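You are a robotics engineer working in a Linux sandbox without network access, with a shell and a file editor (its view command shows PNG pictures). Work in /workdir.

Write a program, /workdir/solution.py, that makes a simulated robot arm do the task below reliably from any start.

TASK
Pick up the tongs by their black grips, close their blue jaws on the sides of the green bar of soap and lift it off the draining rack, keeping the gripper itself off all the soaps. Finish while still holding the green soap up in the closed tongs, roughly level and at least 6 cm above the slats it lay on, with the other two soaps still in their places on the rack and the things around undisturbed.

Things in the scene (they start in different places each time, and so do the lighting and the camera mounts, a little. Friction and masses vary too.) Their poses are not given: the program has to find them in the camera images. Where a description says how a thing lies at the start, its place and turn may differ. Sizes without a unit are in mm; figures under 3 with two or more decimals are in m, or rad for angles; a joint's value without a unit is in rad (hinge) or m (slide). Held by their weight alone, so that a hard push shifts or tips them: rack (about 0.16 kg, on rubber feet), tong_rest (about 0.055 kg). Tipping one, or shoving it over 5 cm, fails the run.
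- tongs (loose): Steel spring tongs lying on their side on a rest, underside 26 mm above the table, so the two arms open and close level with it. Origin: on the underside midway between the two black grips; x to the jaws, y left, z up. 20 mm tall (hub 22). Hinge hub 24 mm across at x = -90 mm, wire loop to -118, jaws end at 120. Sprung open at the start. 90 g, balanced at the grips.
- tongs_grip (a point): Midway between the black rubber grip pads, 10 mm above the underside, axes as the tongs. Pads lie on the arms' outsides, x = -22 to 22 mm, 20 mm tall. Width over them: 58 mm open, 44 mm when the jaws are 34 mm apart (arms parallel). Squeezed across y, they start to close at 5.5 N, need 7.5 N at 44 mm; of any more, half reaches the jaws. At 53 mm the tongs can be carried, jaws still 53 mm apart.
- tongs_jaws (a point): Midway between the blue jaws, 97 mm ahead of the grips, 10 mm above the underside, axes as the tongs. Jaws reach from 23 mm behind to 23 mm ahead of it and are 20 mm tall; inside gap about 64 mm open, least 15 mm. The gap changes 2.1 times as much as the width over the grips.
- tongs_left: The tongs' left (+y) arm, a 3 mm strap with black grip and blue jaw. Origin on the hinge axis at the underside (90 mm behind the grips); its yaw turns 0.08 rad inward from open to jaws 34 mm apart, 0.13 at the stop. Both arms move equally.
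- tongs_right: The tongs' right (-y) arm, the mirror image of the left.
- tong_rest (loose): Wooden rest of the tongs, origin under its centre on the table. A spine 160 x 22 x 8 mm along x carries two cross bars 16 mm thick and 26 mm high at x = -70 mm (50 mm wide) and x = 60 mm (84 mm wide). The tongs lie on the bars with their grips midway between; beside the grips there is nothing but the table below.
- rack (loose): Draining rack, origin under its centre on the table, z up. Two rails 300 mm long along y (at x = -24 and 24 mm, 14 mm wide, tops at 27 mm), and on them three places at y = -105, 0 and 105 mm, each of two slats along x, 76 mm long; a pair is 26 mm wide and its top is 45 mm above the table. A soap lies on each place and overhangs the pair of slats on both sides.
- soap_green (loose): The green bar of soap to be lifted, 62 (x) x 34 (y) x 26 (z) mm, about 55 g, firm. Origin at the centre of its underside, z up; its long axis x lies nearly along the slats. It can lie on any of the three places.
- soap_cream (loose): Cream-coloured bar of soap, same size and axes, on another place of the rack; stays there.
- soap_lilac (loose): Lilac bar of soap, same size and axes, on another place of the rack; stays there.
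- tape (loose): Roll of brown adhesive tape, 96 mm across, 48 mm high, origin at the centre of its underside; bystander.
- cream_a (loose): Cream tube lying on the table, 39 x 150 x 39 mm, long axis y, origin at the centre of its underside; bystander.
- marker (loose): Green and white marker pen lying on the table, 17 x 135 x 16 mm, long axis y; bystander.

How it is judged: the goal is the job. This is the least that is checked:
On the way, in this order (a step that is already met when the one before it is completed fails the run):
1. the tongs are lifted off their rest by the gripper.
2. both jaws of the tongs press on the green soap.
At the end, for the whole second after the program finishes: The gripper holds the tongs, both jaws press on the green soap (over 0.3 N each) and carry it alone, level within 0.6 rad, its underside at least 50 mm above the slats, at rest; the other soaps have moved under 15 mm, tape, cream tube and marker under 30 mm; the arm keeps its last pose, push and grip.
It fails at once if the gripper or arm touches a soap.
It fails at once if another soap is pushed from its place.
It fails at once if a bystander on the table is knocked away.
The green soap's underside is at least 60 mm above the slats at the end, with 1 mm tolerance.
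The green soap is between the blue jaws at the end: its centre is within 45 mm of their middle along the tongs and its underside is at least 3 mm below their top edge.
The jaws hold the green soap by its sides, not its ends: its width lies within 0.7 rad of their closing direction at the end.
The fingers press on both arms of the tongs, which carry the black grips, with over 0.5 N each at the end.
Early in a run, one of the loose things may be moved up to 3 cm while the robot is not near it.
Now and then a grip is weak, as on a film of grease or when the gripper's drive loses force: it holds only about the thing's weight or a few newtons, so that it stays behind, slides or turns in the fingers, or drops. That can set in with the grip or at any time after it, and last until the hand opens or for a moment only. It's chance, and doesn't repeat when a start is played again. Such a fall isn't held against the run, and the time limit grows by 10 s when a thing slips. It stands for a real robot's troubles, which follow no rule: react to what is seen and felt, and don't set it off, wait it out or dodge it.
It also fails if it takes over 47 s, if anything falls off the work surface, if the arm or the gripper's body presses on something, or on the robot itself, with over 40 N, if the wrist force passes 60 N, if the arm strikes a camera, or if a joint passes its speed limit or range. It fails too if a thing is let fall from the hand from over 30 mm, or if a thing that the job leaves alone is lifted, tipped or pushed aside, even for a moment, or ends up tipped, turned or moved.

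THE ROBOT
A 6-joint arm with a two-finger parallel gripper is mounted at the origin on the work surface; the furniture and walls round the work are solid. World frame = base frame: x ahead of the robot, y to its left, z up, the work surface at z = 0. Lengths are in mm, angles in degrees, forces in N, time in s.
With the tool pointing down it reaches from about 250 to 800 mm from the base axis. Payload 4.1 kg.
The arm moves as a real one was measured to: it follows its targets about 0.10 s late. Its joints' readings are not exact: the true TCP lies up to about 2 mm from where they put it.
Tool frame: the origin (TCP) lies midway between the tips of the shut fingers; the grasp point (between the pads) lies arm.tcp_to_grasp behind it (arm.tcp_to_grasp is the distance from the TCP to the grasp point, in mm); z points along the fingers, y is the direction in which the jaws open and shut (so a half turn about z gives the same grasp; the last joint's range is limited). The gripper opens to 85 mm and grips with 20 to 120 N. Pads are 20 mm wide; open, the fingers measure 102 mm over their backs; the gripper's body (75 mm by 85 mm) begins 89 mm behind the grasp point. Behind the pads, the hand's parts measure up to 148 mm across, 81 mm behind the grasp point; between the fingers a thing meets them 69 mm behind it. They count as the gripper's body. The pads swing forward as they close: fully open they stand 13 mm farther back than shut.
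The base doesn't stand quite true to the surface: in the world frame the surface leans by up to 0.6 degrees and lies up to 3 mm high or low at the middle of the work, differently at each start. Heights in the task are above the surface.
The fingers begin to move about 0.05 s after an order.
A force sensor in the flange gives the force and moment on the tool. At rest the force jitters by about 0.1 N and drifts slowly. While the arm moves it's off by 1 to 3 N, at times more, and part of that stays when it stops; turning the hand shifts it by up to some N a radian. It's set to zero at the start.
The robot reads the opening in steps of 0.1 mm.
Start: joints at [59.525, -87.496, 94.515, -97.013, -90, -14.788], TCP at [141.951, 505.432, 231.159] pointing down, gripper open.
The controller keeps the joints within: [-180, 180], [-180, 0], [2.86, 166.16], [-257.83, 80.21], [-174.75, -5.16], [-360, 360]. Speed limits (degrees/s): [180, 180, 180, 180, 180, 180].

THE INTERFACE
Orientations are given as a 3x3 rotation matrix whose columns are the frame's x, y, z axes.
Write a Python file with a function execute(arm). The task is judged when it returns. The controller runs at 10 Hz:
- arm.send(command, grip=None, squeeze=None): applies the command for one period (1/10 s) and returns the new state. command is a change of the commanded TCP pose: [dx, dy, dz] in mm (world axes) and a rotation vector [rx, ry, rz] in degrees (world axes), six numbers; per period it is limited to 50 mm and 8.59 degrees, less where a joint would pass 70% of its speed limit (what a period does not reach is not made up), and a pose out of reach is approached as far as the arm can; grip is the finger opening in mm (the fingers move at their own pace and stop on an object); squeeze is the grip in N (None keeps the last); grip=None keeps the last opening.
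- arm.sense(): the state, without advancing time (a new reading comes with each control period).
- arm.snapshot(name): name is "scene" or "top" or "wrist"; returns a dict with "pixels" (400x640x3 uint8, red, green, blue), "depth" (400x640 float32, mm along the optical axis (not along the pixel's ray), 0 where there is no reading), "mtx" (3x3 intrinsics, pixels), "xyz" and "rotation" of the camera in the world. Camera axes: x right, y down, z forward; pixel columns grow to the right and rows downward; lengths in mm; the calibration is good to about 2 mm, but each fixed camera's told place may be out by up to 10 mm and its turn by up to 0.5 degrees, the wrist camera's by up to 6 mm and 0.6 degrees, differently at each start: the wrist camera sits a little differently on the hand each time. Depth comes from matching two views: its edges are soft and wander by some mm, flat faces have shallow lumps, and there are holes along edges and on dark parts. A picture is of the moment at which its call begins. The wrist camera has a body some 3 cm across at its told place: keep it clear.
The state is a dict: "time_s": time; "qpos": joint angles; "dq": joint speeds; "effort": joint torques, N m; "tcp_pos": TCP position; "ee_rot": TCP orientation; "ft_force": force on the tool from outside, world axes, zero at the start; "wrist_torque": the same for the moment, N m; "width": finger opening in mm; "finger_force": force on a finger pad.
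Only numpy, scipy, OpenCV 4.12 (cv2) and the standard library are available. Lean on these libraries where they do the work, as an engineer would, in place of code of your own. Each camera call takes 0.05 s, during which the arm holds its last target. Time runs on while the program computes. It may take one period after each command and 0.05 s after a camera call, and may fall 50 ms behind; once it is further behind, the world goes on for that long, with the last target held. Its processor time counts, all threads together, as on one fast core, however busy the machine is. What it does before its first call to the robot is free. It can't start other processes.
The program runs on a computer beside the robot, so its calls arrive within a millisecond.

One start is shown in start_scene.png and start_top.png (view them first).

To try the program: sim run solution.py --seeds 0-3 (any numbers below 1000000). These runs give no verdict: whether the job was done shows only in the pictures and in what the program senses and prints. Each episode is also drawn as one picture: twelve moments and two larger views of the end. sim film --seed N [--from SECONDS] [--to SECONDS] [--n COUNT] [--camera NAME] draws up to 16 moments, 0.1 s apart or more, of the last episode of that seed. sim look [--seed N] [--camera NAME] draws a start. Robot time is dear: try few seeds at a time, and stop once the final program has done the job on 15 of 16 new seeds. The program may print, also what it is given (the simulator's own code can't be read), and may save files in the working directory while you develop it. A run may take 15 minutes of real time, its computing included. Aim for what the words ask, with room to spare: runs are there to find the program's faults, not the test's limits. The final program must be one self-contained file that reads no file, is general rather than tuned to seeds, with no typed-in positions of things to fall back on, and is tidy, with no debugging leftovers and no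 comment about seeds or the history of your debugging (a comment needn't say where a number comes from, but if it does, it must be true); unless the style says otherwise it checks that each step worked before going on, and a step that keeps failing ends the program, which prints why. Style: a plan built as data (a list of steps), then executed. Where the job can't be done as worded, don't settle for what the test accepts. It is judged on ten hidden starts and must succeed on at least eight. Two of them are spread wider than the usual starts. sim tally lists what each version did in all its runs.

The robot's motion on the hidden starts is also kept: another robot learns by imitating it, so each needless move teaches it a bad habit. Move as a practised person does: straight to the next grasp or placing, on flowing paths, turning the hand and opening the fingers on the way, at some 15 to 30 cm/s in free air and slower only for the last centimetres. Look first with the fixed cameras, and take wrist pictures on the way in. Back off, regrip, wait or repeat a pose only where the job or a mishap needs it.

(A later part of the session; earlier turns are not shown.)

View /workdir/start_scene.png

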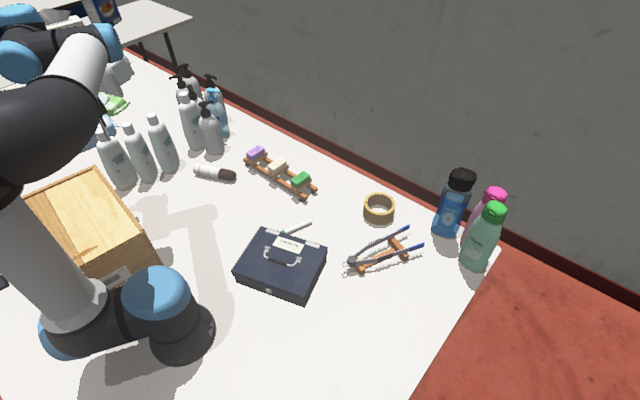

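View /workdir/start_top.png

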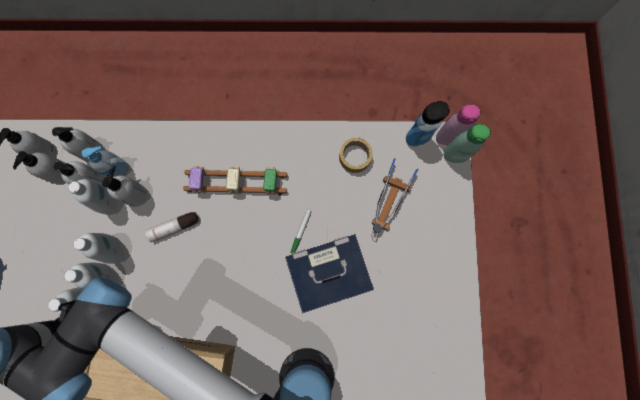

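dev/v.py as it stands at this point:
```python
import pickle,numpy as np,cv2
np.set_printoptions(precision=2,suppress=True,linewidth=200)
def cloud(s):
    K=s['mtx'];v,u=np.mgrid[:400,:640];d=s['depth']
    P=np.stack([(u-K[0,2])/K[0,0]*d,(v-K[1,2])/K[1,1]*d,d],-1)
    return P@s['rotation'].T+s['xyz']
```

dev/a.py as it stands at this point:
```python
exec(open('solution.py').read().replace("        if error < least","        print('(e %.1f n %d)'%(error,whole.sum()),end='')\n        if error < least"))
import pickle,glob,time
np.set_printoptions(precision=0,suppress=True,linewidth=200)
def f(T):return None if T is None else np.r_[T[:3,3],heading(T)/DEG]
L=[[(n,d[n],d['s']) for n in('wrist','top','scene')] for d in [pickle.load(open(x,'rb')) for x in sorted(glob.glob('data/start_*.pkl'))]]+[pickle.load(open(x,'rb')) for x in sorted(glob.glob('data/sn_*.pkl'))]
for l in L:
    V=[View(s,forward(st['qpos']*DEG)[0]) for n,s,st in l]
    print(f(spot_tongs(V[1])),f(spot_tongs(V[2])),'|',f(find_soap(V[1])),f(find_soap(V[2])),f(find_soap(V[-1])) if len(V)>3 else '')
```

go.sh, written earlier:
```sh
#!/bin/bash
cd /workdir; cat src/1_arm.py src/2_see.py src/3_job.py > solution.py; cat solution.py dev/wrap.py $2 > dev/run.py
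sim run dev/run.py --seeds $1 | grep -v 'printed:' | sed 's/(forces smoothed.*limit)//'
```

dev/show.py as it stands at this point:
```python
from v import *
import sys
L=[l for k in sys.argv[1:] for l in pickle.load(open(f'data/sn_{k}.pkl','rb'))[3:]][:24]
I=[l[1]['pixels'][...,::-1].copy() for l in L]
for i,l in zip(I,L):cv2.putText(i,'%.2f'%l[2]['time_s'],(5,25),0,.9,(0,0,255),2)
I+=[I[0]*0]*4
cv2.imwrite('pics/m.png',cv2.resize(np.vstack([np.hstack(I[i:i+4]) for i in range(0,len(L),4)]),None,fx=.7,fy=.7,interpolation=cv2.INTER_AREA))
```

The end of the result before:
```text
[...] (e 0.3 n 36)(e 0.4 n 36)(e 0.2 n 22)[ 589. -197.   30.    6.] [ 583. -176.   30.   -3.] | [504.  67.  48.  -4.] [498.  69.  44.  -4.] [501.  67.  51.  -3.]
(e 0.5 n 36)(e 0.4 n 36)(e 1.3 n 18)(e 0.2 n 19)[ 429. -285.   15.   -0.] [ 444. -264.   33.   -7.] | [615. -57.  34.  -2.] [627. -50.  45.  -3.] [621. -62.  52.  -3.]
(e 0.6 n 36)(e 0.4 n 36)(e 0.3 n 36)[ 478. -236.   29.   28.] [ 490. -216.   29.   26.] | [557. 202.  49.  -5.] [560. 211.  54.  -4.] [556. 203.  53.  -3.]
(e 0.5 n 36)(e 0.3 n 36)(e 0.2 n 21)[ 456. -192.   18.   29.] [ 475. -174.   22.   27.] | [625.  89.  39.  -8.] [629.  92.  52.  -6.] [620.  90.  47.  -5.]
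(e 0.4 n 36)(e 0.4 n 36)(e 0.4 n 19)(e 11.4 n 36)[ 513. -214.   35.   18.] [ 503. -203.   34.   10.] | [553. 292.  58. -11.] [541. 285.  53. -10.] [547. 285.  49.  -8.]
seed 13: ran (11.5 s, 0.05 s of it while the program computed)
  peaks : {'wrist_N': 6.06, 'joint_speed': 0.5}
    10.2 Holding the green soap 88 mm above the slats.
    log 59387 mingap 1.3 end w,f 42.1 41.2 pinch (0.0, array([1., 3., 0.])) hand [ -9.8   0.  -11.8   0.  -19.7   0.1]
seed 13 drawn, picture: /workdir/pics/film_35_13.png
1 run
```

```bash
cd /workdir; bash dev/go.sh 18-27 | grep -v drawn
```

```text
seed 18: ran (10.82 s, 0.07 s of it while the program computed)
  peaks : {'wrist_N': 5.72, 'joint_speed': 0.46}
    9.5 Holding the green soap 85 mm above the slats.
    log 12082 mingap 1.4 end w,f 41.9 41.6 pinch (0.1, array([-2.,  3., -9.])) hand [ -5.8  -1.7 -11.8   2.1 -21.1  -4.1]
seed 19: ran (12.12 s, 0.07 s of it while the program computed)
  peaks : {'wrist_N': 4.67, 'joint_speed': 0.49}
    10.8 Holding the green soap 88 mm above the slats.
    log 27061 mingap 1.2 end w,f 41.9 41.4 pinch (0.1, array([-1. ,  3. , -1.5])) hand [  0.3  -0.4  -8.    0.4 -46.1  -0.1]
seed 20: ran (11.31 s, 0.06 s of it while the program computed)
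  peaks : {'wrist_N': 5.33, 'joint_speed': 0.42}
    10.0 Holding the green soap 87 mm above the slats.
    log 49796 mingap 1.4 end w,f 42.1 41.2 pinch (0.1, array([3. , 3. , 7.5])) hand [ -7.7  -0.6 -12.6   0.5 -20.8  -0.1]
seed 21: ran (10.92 s, 0.07 s of it while the program computed)
  peaks : {'wrist_N': 5.12, 'joint_speed': 0.5}
    9.6 Holding the green soap 86 mm above the slats.
    log 62614 mingap 1.4 end w,f 41.9 41.3 pinch (0.0, array([1. , 3. , 1.5])) hand [ -7.2  -0.5 -12.3  -0.  -21.1   0.3]
seed 22: ran (10.42 s, 0.07 s of it while the program computed)
  peaks : {'wrist_N': 5.37, 'joint_speed': 0.5}
    9.1 Holding the green soap 87 mm above the slats.
    log 56715 mingap 1.5 end w,f 41.9 41.2 pinch (0.2, array([ 2. ,  3. , 10.5])) hand [ -6.1  -0.2 -11.6   0.9 -20.    0.3]
seed 23: ran (12.32 s, 0.07 s of it while the program computed)
  peaks : {'wrist_N': 4.2, 'joint_speed': 0.45}
    11.0 Holding the green soap 87 mm above the slats.
    log 29312 mingap 1.4 end w,f 41.8 41.7 pinch (0.0, array([-2. ,  3. , -4.5])) hand [ -5.8  -0.3  -9.8   0.2 -32.7  -0.1]
seed 24: ran (12.03 s, 0.18 s of it while the program computed)
  peaks : {'wrist_N': 5.51, 'joint_speed': 0.42}
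    10.7 Holding the green soap 87 mm above the slats.
    log 39610 mingap 1.3 end w,f 41.9 41.1 pinch (0.1, array([-3. ,  3. , -7.5])) hand [ -5.4  -0.8 -10.2   1.5 -32.5  -1.1]
seed 25: ran (11.05 s, 0.1 s of it while the program computed)
  peaks : {'wrist_N': 5.24, 'joint_speed': 0.48}
    9.7 Holding the green soap 86 mm above the slats.
    log 42478 mingap 1.5 end w,f 41.9 41.3 pinch (0.0, array([0. , 3. , 4.5])) hand [ -6.9  -0.9 -12.8   0.9 -21.1  -0.7]
seed 26: ran (10.42 s, 0.07 s of it while the program computed)
  peaks : {'wrist_N': 6.41, 'joint_speed': 0.49}
    9.1 Holding the green soap 88 mm above the slats.
    log 28897 mingap 1.4 end w,f 41.9 41.4 pinch (0.4, array([  3. ,  12. , -16.5])) hand [ -9.1  -0.2 -12.1   0.7 -20.7   0.1]
seed 27: ran (12.1 s, 0.05 s of it while the program computed)
  peaks : {'wrist_N': 5.19, 'joint_speed': 0.39}
    10.8 Holding the green soap 87 mm above the slats.
    log 32584 mingap 1.4 end w,f 41.9 41.4 pinch (0.0, array([ 0. ,  3. , -4.5])) hand [ -8.5  -0.8 -12.    0.5 -20.   -0.7]
10 run
```

```bash
cd /workdir; cat > dev/fault.py <<'E'
_FT={12082:('stay',0),27061:('drop',5.9),49796:('drop',6.6),62614:('weak',7.0),56715:('weak',8.5),29312:('drop',7.6),39610:('drop',8.7),42478:('blip',9.3),28897:('drop',8.5),32584:('weak',10.0)}
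_S={'n':0,'done':False,'g':85,'closed':False}
def FAULT(st,k):
    key=int(abs([x for x in _SN if x[0]=='top'][0][1]['xyz'][0])*1000)%100000;kind,t=_FT[key]
    k=dict(k);g=_S['g']=k.get('grip',_S['g']);k['grip']=g
    if _S['done'] or st['time_s']<t or (g>65 and not _S['n']):return k
    if not _S['n']:print('FAULT',kind,st['tcp_pos'])
    _S['n']+=1
    if g>65 or (kind in('drop','blip') and _S['n']>3):_S['done']=True;return k
    k['grip']={'stay':62,'drop':64,'weak':56.5,'blip':52}[kind];return k
E
bash dev/go.sh 18-22 dev/fault.py
```

```text
seed 18: ran (13.37 s, 0.12 s of it while the program computed)
  peaks : {'wrist_N': 5.78, 'joint_speed': 0.46}
    4.7 FAULT stay [ 419.6 -280.7   24.4]
    5.2 grip_tongs: the fingers do not feel the tongs
    12.1 Holding the green soap 88 mm above the slats.
    log 12082 mingap 1.4 end w,f 41.9 41.5 pinch (0.2, array([-3.,  3., -9.])) hand [ -8.6   0.3 -12.1  -0.6 -20.    0.9]
seed 19: ran (15.67 s, 0.12 s of it while the program computed)
  peaks : {'wrist_N': 4.97, 'joint_speed': 0.56}
    6.0 FAULT drop [ 538.9 -171.5   86.4]
    6.2 carry_to_soap: the fingers do not feel the tongs
    14.4 Holding the green soap 87 mm above the slats.
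    log 27061 mingap 1.4 end w,f 41.4 42.2 pinch (0.2, array([ -3.,   3., -12.])) hand [ -9.   -1.5  -4.9   1.9 -22.1  -3.4]
seed 20: ran (10.39 s, 0.24 s of it while the program computed)
  peaks : {'wrist_N': 5.27, 'joint_speed': 0.48}
    6.7 FAULT drop [ 578.8 -170.8  123.4]
    6.9 carry_to_soap: the fingers do not feel the tongs
    7.7 reach_tongs: the tongs need another grasp
    8.9 reach_tongs: the tongs need another grasp
    9.0 reach_tongs: the tongs lie where the hand cannot take them
    9.0 reach_tongs: the tongs lie where the hand cannot take them
    9.0 Giving up: reach_tongs has failed 4 times.
    log 49796 mingap 1.4 end w,f 85.0 0.0 pinch (0.2, array([1., 3., 3.])) hand [  2.9   8.1  54.8 -16.6 -44.6  -7.5]
seed 21: ran (19.28 s, 0.18 s of it while the program computed)
  peaks : {'wrist_N': 7.82, 'joint_speed': 0.5}
    7.1 FAULT weak [487.6  53.3 129.8]
    8.9 pinch_soap: the fingers are too weak to close the tongs
    18.0 Holding the green soap 86 mm above the slats.
    log 62614 mingap 1.4 end w,f 41.4 42.6 pinch (0.0, array([0. , 3. , 1.5])) hand [ -7.7   0.3  -5.1  -1.  -21.4   0.6]
seed 22: ran (21.64 s, 0.29 s of it while the program computed)
  peaks : {'wrist_N': 5.01, 'joint_speed': 0.5}
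    8.6 FAULT weak [543.4 137.9  81.9]
    8.7 lift_soap: the pinch on the soap gave way
    10.5 refind_soap: the grip on the tongs stays weak
    20.3 Holding the green soap 86 mm above the slats.
    log 56715 mingap 1.5 end w,f 41.9 41.3 pinch (0.2, array([ 2.,  3., 15.])) hand [ -6.2  -0.6 -13.1   1.  -21.5  -0.8]
seed 18 drawn, picture: /workdir/pics/film_50_18.png
seed 19 drawn, picture: /workdir/pics/film_50_19.png
seed 20 drawn, picture: /workdir/pics/film_50_20.png
seed 21 drawn, picture: /workdir/pics/film_50_21.png
seed 22 drawn, picture: /workdir/pics/film_50_22.png
5 run
```

```bash
cd /workdir; bash dev/go.sh 23-27 dev/fault.py; grep '#' data/log_49796.txt | tail -32; python3 dev/show.py 49796 56715
```

View /workdir/pics/m.png

```text
seed 23: ran (11.99 s, 0.44 s of it while the program computed)
  peaks : {'wrist_N': 4.42, 'joint_speed': 0.49}
    7.6 FAULT drop [477.    3.6 186.2]
    7.8 carry_to_soap: the fingers do not feel the tongs
    10.2 reach_tongs: the tongs need another grasp
    10.3 reach_tongs: the tongs lie where the hand cannot take them
    10.6 reach_tongs: the tongs need another grasp
    10.6 reach_tongs: the tongs lie where the hand cannot take them
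    10.6 Giving up: reach_tongs has failed 4 times.
    log 29312 mingap 1.4 end w,f 81.0 0.0 pinch (0.2, array([-1.,  3., -3.])) hand [ 30.2 -53.5  85.5 -21.9 -16.9  14.6]
seed 24: ran (15.95 s, 0.1 s of it while the program computed)
  peaks : {'wrist_N': 6.22, 'joint_speed': 0.5}
    8.8 FAULT drop [420.6 179.6 115. ]
    8.9 carry_to_soap: the fingers do not feel the tongs
    14.7 Holding the green soap 87 mm above the slats.
    log 39610 mingap 1.3 end w,f 41.5 42.1 pinch (0.0, array([ 0.,  3., -6.])) hand [ -7.7  -1.1  -2.4  -4.  -33.7  -2.4]
seed 25: ran (15.41 s, 0.06 s of it while the program computed)
  peaks : {'wrist_N': 5.26, 'joint_speed': 0.48}
    9.4 FAULT blip [544.3 100.6 111.7]
    9.5 lift_soap: the pinch on the soap gave way
    14.1 Holding the green soap 87 mm above the slats.
    log 42478 mingap 1.5 end w,f 41.9 41.3 pinch (0.0, array([1. , 3. , 4.5])) hand [-11.   -0.6 -14.5  -0.3 -10.2   0.5]
seed 26: ran (21.17 s, 0.28 s of it while the program computed)
  peaks : {'wrist_N': 9.46, 'joint_speed': 0.49}
    8.6 FAULT drop [439.1  32.6 108.9]
    8.7 lift_soap: the pinch on the soap gave way
    8.9 release_soap: the fingers do not feel the tongs
    15.1 carry_to_soap: the wrist camera does not show the green soap
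    19.8 Holding the green soap 87 mm above the slats.
    log 28897 mingap 1.3 end w,f 38.2 44.1 pinch (0.5, array([ 4. , 12. , 19.5])) hand [ -9.2   0.8  -2.8  -1.5 -18.    3.3]
seed 27: ran (20.77 s, 0.27 s of it while the program computed)
  peaks : {'wrist_N': 38.23, 'joint_speed': 0.37}
    10.0 FAULT weak [501.9 263.7  58.1]
    10.1 lift_soap: the pinch on the soap gave way
    11.4 refind_soap: the grip on the tongs stays weak
    19.4 Holding the green soap 86 mm above the slats.
    log 32584 mingap 1.4 end w,f 41.4 42.4 pinch (0.0, array([-1. ,  3. , -1.5])) hand [ -9.3  -1.   -4.9   0.6 -20.5  -1.5]
seed 23 drawn, picture: /workdir/pics/film_55_23.png
seed 24 drawn, picture: /workdir/pics/film_55_24.png
seed 25 drawn, picture: /workdir/pics/film_55_25.png
seed 26 drawn, picture: /workdir/pics/film_55_26.png
seed 27 drawn, picture: /workdir/pics/film_55_27.png
5 run
7.21 # soap_grasp (0.9, ([1., 3., 9.]))
7.21 # tongs_grasp (25.1, ([-14. ,  32. ,  -6.7]))
7.21 # soap_grasp (0.4, ([1., 3., 6.]))
7.26 # tongs_grasp (33.9, ([-22. ,  45. ,  -1.3]))
7.26 # soap_grasp (0.4, ([2. , 3. , 4.5]))
7.71 # fit_tongs (([672.1, -49.5,  23.1,  13.9,  -3.6,  25.6]), ([-47.5,  -3.5, 104.1, -13.6,  -3.6, -12.7]))
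7.71 # tongs_grasp None
7.71 # PRINT reach_tongs: the tongs need another grasp
7.76 # find_soap [678.8 132.5  46.5   6.9   0.    0. ]
7.76 # fit_tongs (([673.8, -49.3,  23.2,  14.2,  -3.5,  24.6]), ([-42.6,  -3.2,  98.1, -13.8,  -5.1, -10.8]))
7.76 # tongs_grasp None
7.76 # tongs_grasp None
7.76 # tongs_grasp (31.1, ([-18. ,  45. ,  -6.7]))
7.76 # soap_grasp (0.2, ([1., 3., 3.]))
7.97 # fit_tongs (([677. , -48.1,  23.4,  14.1,  -3.7,  25.3]), ([-39.2,  -0.8,  93.6, -13.4,  -6.8, -10.7]))
7.97 # tongs_grasp (13.0, ([-22. ,  45. ,  -6.7]))
8.92 # fit_tongs (([673.2, -50.2,  22.3,  14.5,  -3.1,  24.2]), ([  1.5,   8.3,  63.8, -16.2, -43.1,  -8. ]))
8.92 # tongs_grasp None
8.92 # PRINT reach_tongs: the tongs need another grasp
8.97 # find_soap [681.4 131.2  44.    2.1   0.    0. ]
8.97 # fit_tongs (([672.5, -50.5,  22.3,  14.5,  -3. ,  24.3]), ([  2.6,   8.3,  58.3, -16.3, -44.2,  -7.9]))
8.97 # tongs_grasp None
8.97 # tongs_grasp None
8.97 # tongs_grasp None
8.97 # PRINT reach_tongs: the tongs lie where the hand cannot take them
9.02 # find_soap [681.4 131.9  44.1   0.2   0.    0. ]
9.02 # fit_tongs (([672.2, -50.6,  22.3,  14.5,  -3.1,  24.1]), ([  2.9,   8.1,  54.8, -16.6, -44.6,  -7.5]))
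9.02 # tongs_grasp None
9.02 # tongs_grasp None
9.02 # tongs_grasp None
9.02 # PRINT reach_tongs: the tongs lie where the hand cannot take them
9.02 # PRINT Giving up: reach_tongs has failed 4 times.
```

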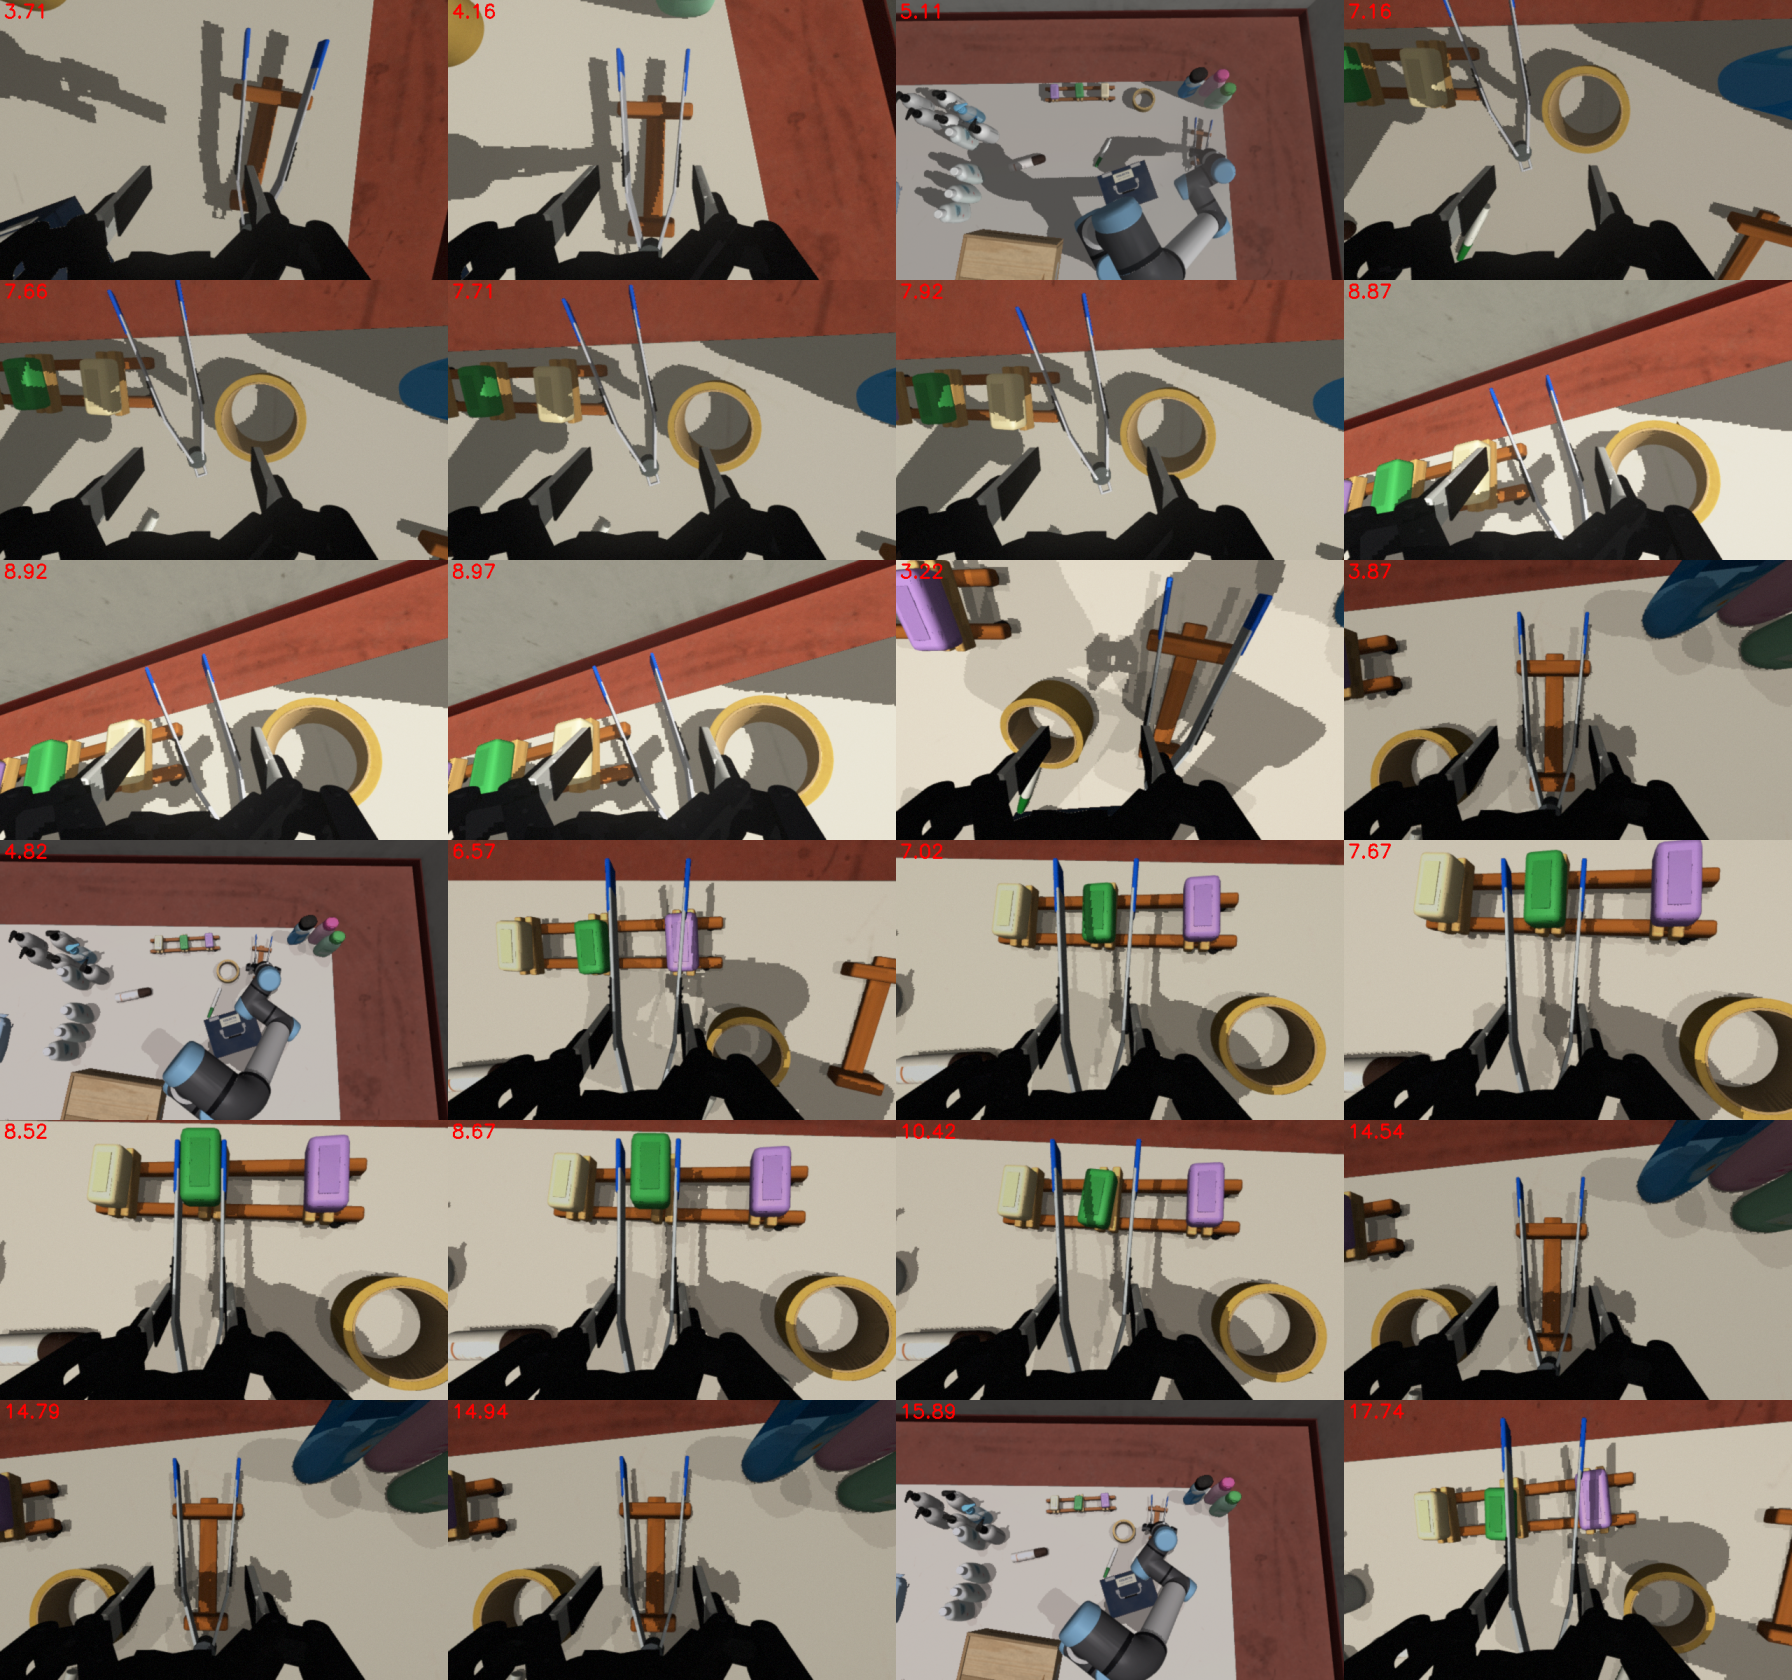

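```bash
cd /workdir; grep '#' data/log_29312.txt | awk '$1>7.7 && $1<10.4'; awk '$1>12.5 && $1<16.3' data/log_32584.txt;  grep '#' data/log_28897.txt | awk '$1>8.5'|grep -v tongs_grasp; cat > dev/a.py <<'E'
from v import *
L=[l for k,t,n in((29312,7.7,4),(28897,8.5,16)) for l in [l for l in pickle.load(open(f'data/sn_{k}.pkl','rb')) if l[2]['time_s']>t][:n]]
I=[l[1]['pixels'][...,::-1].copy() for l in L]
for i,l in zip(I,L):cv2.putText(i,'%.2f'%l[2]['time_s'],(5,25),0,.9,(0,0,255),2)
I+=[I[0]*0]*4
cv2.imwrite('pics/m.png',cv2.resize(np.vstack([np.hstack(I[i:i+4]) for i in range(0,len(L),4)]),None,fx=.7,fy=.7,interpolation=cv2.INTER_AREA))
E
python3 dev/a.py
```

View /workdir/pics/m.png

```text
7.80 # PRINT carry_to_soap: the fingers do not feel the tongs
8.15 # find_soap [504.2 148.4  47.8 -11.3   0.    0. ]
8.15 # fit_tongs (None, None)
8.15 # fit_tongs (None, None)
8.22 # fit_tongs (None, None)
8.22 # fit_tongs (None, None)
8.22 # fit_tongs (None, None)
8.32 # spot_tongs [ 512.2 -119.7   13.6  106.5    0.     0. ]
8.32 # tongs_grasp (0.3, ([ 0., 20.,  0.]))
8.32 # soap_grasp (1.0, ([-2.,  3., -9.]))
8.32 # tongs_grasp (0.2, ([ 0., 32.,  0.]))
8.32 # soap_grasp (0.2, ([-1.,  3., -3.]))
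8.32 # tongs_grasp (0.2, ([ 0., 45.,  0.]))
8.32 # soap_grasp (0.2, ([-1.,  3., -3.]))
10.25 # fit_tongs (([ 496.4, -122.5,   -3.8,   98.1,   -4.4,   11. ]), ([ 38.7, -44.6,  89.1, -26.9, -14.4,   4.7]))
10.25 # tongs_grasp None
10.25 # PRINT reach_tongs: the tongs need another grasp
10.30 # find_soap None
10.30 # fit_tongs (([ 501. , -120.1,   -3.1,  100.6,   -4.6,   12. ]), ([ 31.9, -35.9,  89.1, -26.3, -16.3,   2.6]))
10.30 # tongs_grasp None
10.30 # tongs_grasp None
10.30 # tongs_grasp None
10.30 # PRINT reach_tongs: the tongs lie where the hand cannot take them
10.35 # find_soap None
10.35 # fit_tongs (([ 499.3, -121.3,   -3. ,   99.2,   -3.7,   11.7]), ([ 31.1, -35.3,  89.7, -23.4, -17.1,   2.5]))
12.51 [564.5 352.   80.8] [  25.5  -68.8  102.  -139.2 -101.1   32.4] [-2.8 -1.4 -0. ] w 56.5 f 5.9 gap 7.5 v 204 7
12.61 [573.8 365.5  70.1] [  26.1  -66.4  100.6 -140.6 -100.8   33.2] [-2.8 -1.8 -0.9] w 56.5 f 5.9 gap 8.0 v 157 5
12.71 [579.2 373.4  58.8] [  26.4  -64.6  100.  -142.1 -100.7   33.6] [-3.  -0.5 -1. ] w 56.5 f 5.9 gap 8.2 v 122 0
12.81 [580.3 375.2  47.1] [  26.5  -63.5  100.3 -143.6 -100.7   33.7] [-3.9 -1.1 -0.6] w 56.5 f 5.9 gap 8.2 v 104 0
12.91 [580.5 375.4  37. ] [  26.5  -62.6  100.8 -144.9 -100.7   33.7] [-3.4 -1.3 -0.7] w 56.5 f 5.9 gap 8.1 v 84 0
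13.01 [580.5 375.4  28.8] [  26.5  -61.9  101.1 -146.  -100.7   33.7] [-4.5 -2.  -0.6] w 56.5 f 5.9 gap 8.1 v 68 0
13.11 [580.5 375.4  22.1] [  26.5  -61.3  101.4 -146.9 -100.7   33.7] [-3.1 -1.4 -1.6] w 56.5 f 5.9 gap 8.0 v 55 0
13.21 [580.5 375.4  16.6] [  26.5  -60.8  101.7 -147.6 -100.7   33.7] [-3.2 -1.9 -1. ] w 56.5 f 5.9 gap 8.0 v 44 0
13.31 [580.5 375.4  12.2] [  26.5  -60.4  101.8 -148.2 -100.7   33.7] [-3.5 -1.7 -0.5] w 56.5 f 5.9 gap 7.9 v 36 0
13.41 [580.5 375.4   8.6] [  26.5  -60.1  102.  -148.7 -100.7   33.7] [-3.1 -1.2  0. ] w 56.5 f 5.9 gap 7.9 v 29 0
13.51 [580.5 375.4   5.7] [  26.5  -59.9  102.1 -149.  -100.7   33.7] [-4.6 -1.6  4. ] w 56.5 f 8.6 gap 7.9 v 24 0
13.61 [581.  375.6   4.9] [  26.5  -59.7  102.1 -149.3 -100.7   33.7] [-22.4  -7.   29.1] w 56.5 f 21.3 gap 7.9 v 13 0
13.71 [581.1 376.4   4.5] [  26.5  -59.7  102.2 -149.5 -100.6   33.7] [-3.2  3.8  5.5] w 62.6 f 2.2 gap 7.9 v 0 0
13.81 [580.6 375.6   2.6] [  26.5  -59.6  102.2 -149.5 -100.7   33.7] [-2.3 -1.8  0.2] w 74.8 f 0.0 gap 7.8 v 0 0
13.91 [580.6 375.5   2.3] [  26.5  -59.5  102.2 -149.5 -100.7   33.7] [-2.8 -1.8  0.2] w 74.9 f 0.0 gap 7.8 v 0 0
14.01 [580.5 375.4   3. ] [  26.5  -59.6  102.2 -149.4 -100.7   33.7] [-2.5 -1.5 -0.6] w 74.9 f 0.0 gap 7.8 v 32 0
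14.11 [580.5 375.4   7.2] [  26.5  -60.   102.  -148.8 -100.7   33.7] [-3.6 -1.3 -0.8] w 74.9 f 0.0 gap 7.9 v 88 0
14.21 [580.5 375.4  16.3] [  26.5  -60.8  101.7 -147.6 -100.7   33.7] [-3.3 -1.1 -0.7] w 74.9 f 0.0 gap 8.0 v 128 0
14.31 [580.5 375.4  29.9] [  26.5  -62.   101.1 -145.8 -100.7   33.7] [-2.2 -0.5 -0.9] w 74.9 f 0.0 gap 8.1 v 182 0
14.41 [580.7 375.5  47.1] [  26.5  -63.5  100.3 -143.6 -100.7   33.7] [-3.6 -2.2  0.1] w 74.9 f 0.0 gap 8.2 v 162 0
14.51 [580.9 375.6  62.1] [  26.5  -64.7   99.5 -141.7 -100.7   33.7] [-3.8 -1.4  0.1] w 74.9 f 0.0 gap 8.4 v 97 0
14.61 [580.9 375.6  71.2] [  26.5  -65.3   99.  -140.5 -100.7   33.7] [-2.9 -1.1  0.5] w 74.9 f 0.0 gap 8.4 v 32 0
14.66 # find_soap [606.5 247.4  52.2  -9.1   0.    0. ]
14.66 # fit_tongs (([588.2, 374. ,  14.9,  -8.3,  -0.3,   0.1]), ([ -7.2,   0.7,  56.3,  -0.6, -19.6,   0.7]))
14.66 # tongs_grasp (0.1, ([ 0., 20.,  0.]))
14.66 # soap_grasp (0.1, ([ 0. ,  3. , -1.5]))
14.66 # tongs_grasp (0.0, ([ 0., 32.,  0.]))
14.72 # soap_grasp (0.0, ([0., 3., 0.]))
14.72 # tongs_grasp (0.0, ([ 0., 45.,  0.]))
14.72 # soap_grasp (0.0, ([0., 3., 0.]))
14.82 [580.8 375.5  73.9] [  26.5  -65.6   98.8 -140.1 -100.7   33.7] [-3.8 -0.7  0.5] w 74.9 f 0.0 gap 8.5 v 34 0
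14.87 # fit_tongs (([588. , 373.7,  14.9,  -8.2,  -0.3,  -0.3]), ([ -7.1,   0.5,  59.1,  -0.8, -19.6,   1.1]))
14.87 # tongs_grasp (0.1, ([ 0., 20.,  0.]))
14.97 [580.9 375.5  68.9] [  26.5  -65.2   99.1 -140.8 -100.7   33.7] [-3.  -1.6  0.5] w 74.9 f 0.0 gap 8.4 v 103 1
15.02 # fit_tongs (([587.9, 374.1,  15. ,  -8.5,  -0.3,   0.2]), ([ -6.9,   0.6,  54. ,  -0.3, -19.6,   0.5]))
15.02 # tongs_grasp (0.1, ([ 0., 20.,  0.]))
15.12 [580.8 375.4  58. ] [  26.6  -64.3   99.6 -142.1 -100.8   33.6] [-3.8 -1.8  0.6] w 74.9 f 0.0 gap 8.4 v 131 1
15.22 [580.8 375.3  46.7] [  26.6  -63.4  100.2 -143.5 -101.    33.7] [-3.2 -1.3 -0.4] w 74.9 f 0.0 gap 8.4 v 107 1
15.32 [580.7 375.3  36.2] [  26.7  -62.4  100.6 -144.8 -101.1   33.7] [-3.7 -1.7 -0.6] w 74.9 f 0.0 gap 8.4 v 87 1
15.42 [580.7 375.3  27.5] [  26.7  -61.7  100.9 -145.9 -101.2   33.7] [-3.1 -0.8  0.2] w 74.9 f 0.0 gap 8.3 v 71 0
15.52 [580.8 375.2  20.6] [  26.7  -61.   101.2 -146.7 -101.3   33.7] [-3.6 -0.9  0.3] w 74.9 f 0.0 gap 8.3 v 58 0
15.62 [580.8 375.2  14.8] [  26.8  -60.5  101.4 -147.5 -101.3   33.7] [-3.6 -1.3 -0. ] w 74.9 f 0.0 gap 8.3 v 47 0
15.72 [580.8 375.1  10.4] [  26.8  -60.1  101.6 -148.  -101.4   33.6] [-2.5 -1.6  0.6] w 74.9 f 0.0 gap 8.2 v 28 0
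15.82 [580.8 375.1   8. ] [  26.8  -59.9  101.7 -148.3 -101.4   33.6] [-3.4 -1.2 -0.4] w 69.0 f 0.0 gap 8.2 v 0 0
15.92 [581.1 375.2   7.9] [  26.8  -59.9  101.7 -148.4 -101.4   33.6] [-4.4 -1.8  6. ] w 55.2 f 6.8 gap 8.2 v 0 0
15.97 # find_soap [610.6 246.9  45.7  -9.8   0.    0. ]
16.07 [581.2 375.2   8.2] [  26.8  -59.9  101.6 -148.4 -101.4   33.6] [-4.5 -2.1  3.6] w 54.7 f 6.8 gap 8.2 v 0 0
16.07 # soap_grasp (0.1, ([-1. ,  3. , -1.5]))
16.17 [580.9 375.1   8.6] [  26.8  -59.9  101.6 -148.2 -101.4   33.6] [-3.9 -2.1 -1.9] w 54.6 f 6.2 gap 8.2 v 35 0
16.27 [580.6 375.   12.8] [  26.8  -60.3  101.5 -147.6 -101.4   33.6] [-3.4 -2.1 -1.4] w 54.6 f 6.2 gap 8.3 v 94 0
8.57 # PRINT FAULT drop [439.1  32.6 108.9]
8.67 # PRINT lift_soap: the pinch on the soap gave way
8.72 # fit_tongs (([451.4,  33.9, 138.1,  -4.9,  11.8, -10.2]), ([ -9.3,  -0.1, -13.1,  -0. , -20.6,  -0.4]))
8.92 # PRINT release_soap: the fingers do not feel the tongs
9.27 # find_soap None
9.27 # fit_tongs (([442.5,   5.4,  23.8,   1.3,  -4.7,   7. ]), ([  7.1,  41. , 111.6,  -2. ,  -4.1, -17.7]))
9.27 # soap_grasp (2.2, ([ -1.,  12., -12.]))
9.32 # soap_grasp (4.0, ([ -5.,  12., -15.]))
10.82 # fit_tongs (([440.9,   3.7,  24.9,   1.5,  -4.9,   6.7]), ([ 44.2, -26.2,  54.2,  -1.5,  16. ,  16.7]))
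11.47 # fit_tongs (([442.3,   4. ,  23.4,   1.3,  -4.4,   7. ]), ([ -5.4,  -4.2,  58.9,  -1. , -18.5,   3.6]))
12.43 # find_soap [536.7  -3.7  35.3  -3.    0.    0. ]
12.53 # soap_grasp (2.9, ([ -3. ,  12. , -13.5]))
14.53 # fit_tongs (([515.4,   2.3, 138.9,   1.1,  31.8,  -1.8]), ([ -9.2,   0.4,  -5.7,  -0.9, -18. ,   2.9]))
14.53 # find_soap None
15.07 # fit_tongs (([457.3,  17.3, 122.8,  -6. ,  10.2, -15.6]), ([ -9.6,  -0.1,  -5.8,  -0.1, -17.9,   2.4]))
15.07 # find_soap None
15.07 # PRINT carry_to_soap: the wrist camera does not show the green soap
15.72 # fit_tongs (([456. ,  17.3, 122.4,  -5.7,  10.1, -16.1]), ([ -9.5,   0.4,  -5.6,  -0.7, -18.1,   2.8]))
15.72 # find_soap None
15.78 # find_soap [540.4  -4.7  36.2   3.2   0.    0. ]
15.78 # soap_grasp (4.3, ([ 3., 12., 18.]))
17.02 # fit_tongs (([525.8, -40.5, 132.5,  15.3,  39.7,  25.2]), ([ -9.5,   0.2,  -5.6,  -0.5, -17.7,   2.8]))
17.02 # find_soap [550.5  -5.6  34.   -2.1   0.    0. ]
17.02 # soap_grasp (0.6, ([ 4. , 12. , 19.5]))
17.68 # fit_tongs (([466. , -25.5, 124. ,   2.7,  12.8,  19.7]), ([ -8.5,  -0.2,  -5.8,  -0.2, -18.1,   2.4]))
17.68 # find_soap [548.9  -5.5  32.    5.7   0.    0. ]
17.68 # soap_grasp (0.5, ([ 4. , 12. , 19.5]))
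18.43 # fit_tongs (([456.4, -22.2,  72.9,  10. ,  11.9,  19.5]), ([ -9.1,   0.1,  -5.6,  -0.5, -18. ,   2.5]))
19.27 # fit_tongs (([455.1, -20.8,  93.1,  10.7,  11.8,  19. ]), ([ -9.1,   0.5,  -2.7,  -1.4, -18.1,   3.2]))
19.82 # fit_tongs (([455.5, -21.2, 165. ,  10.8,  11.6,  18.9]), ([ -9.2,   0.8,  -2.8,  -1.5, -18. ,   3.3]))
19.82 # PRINT Holding the green soap 87 mm above the slats.
```

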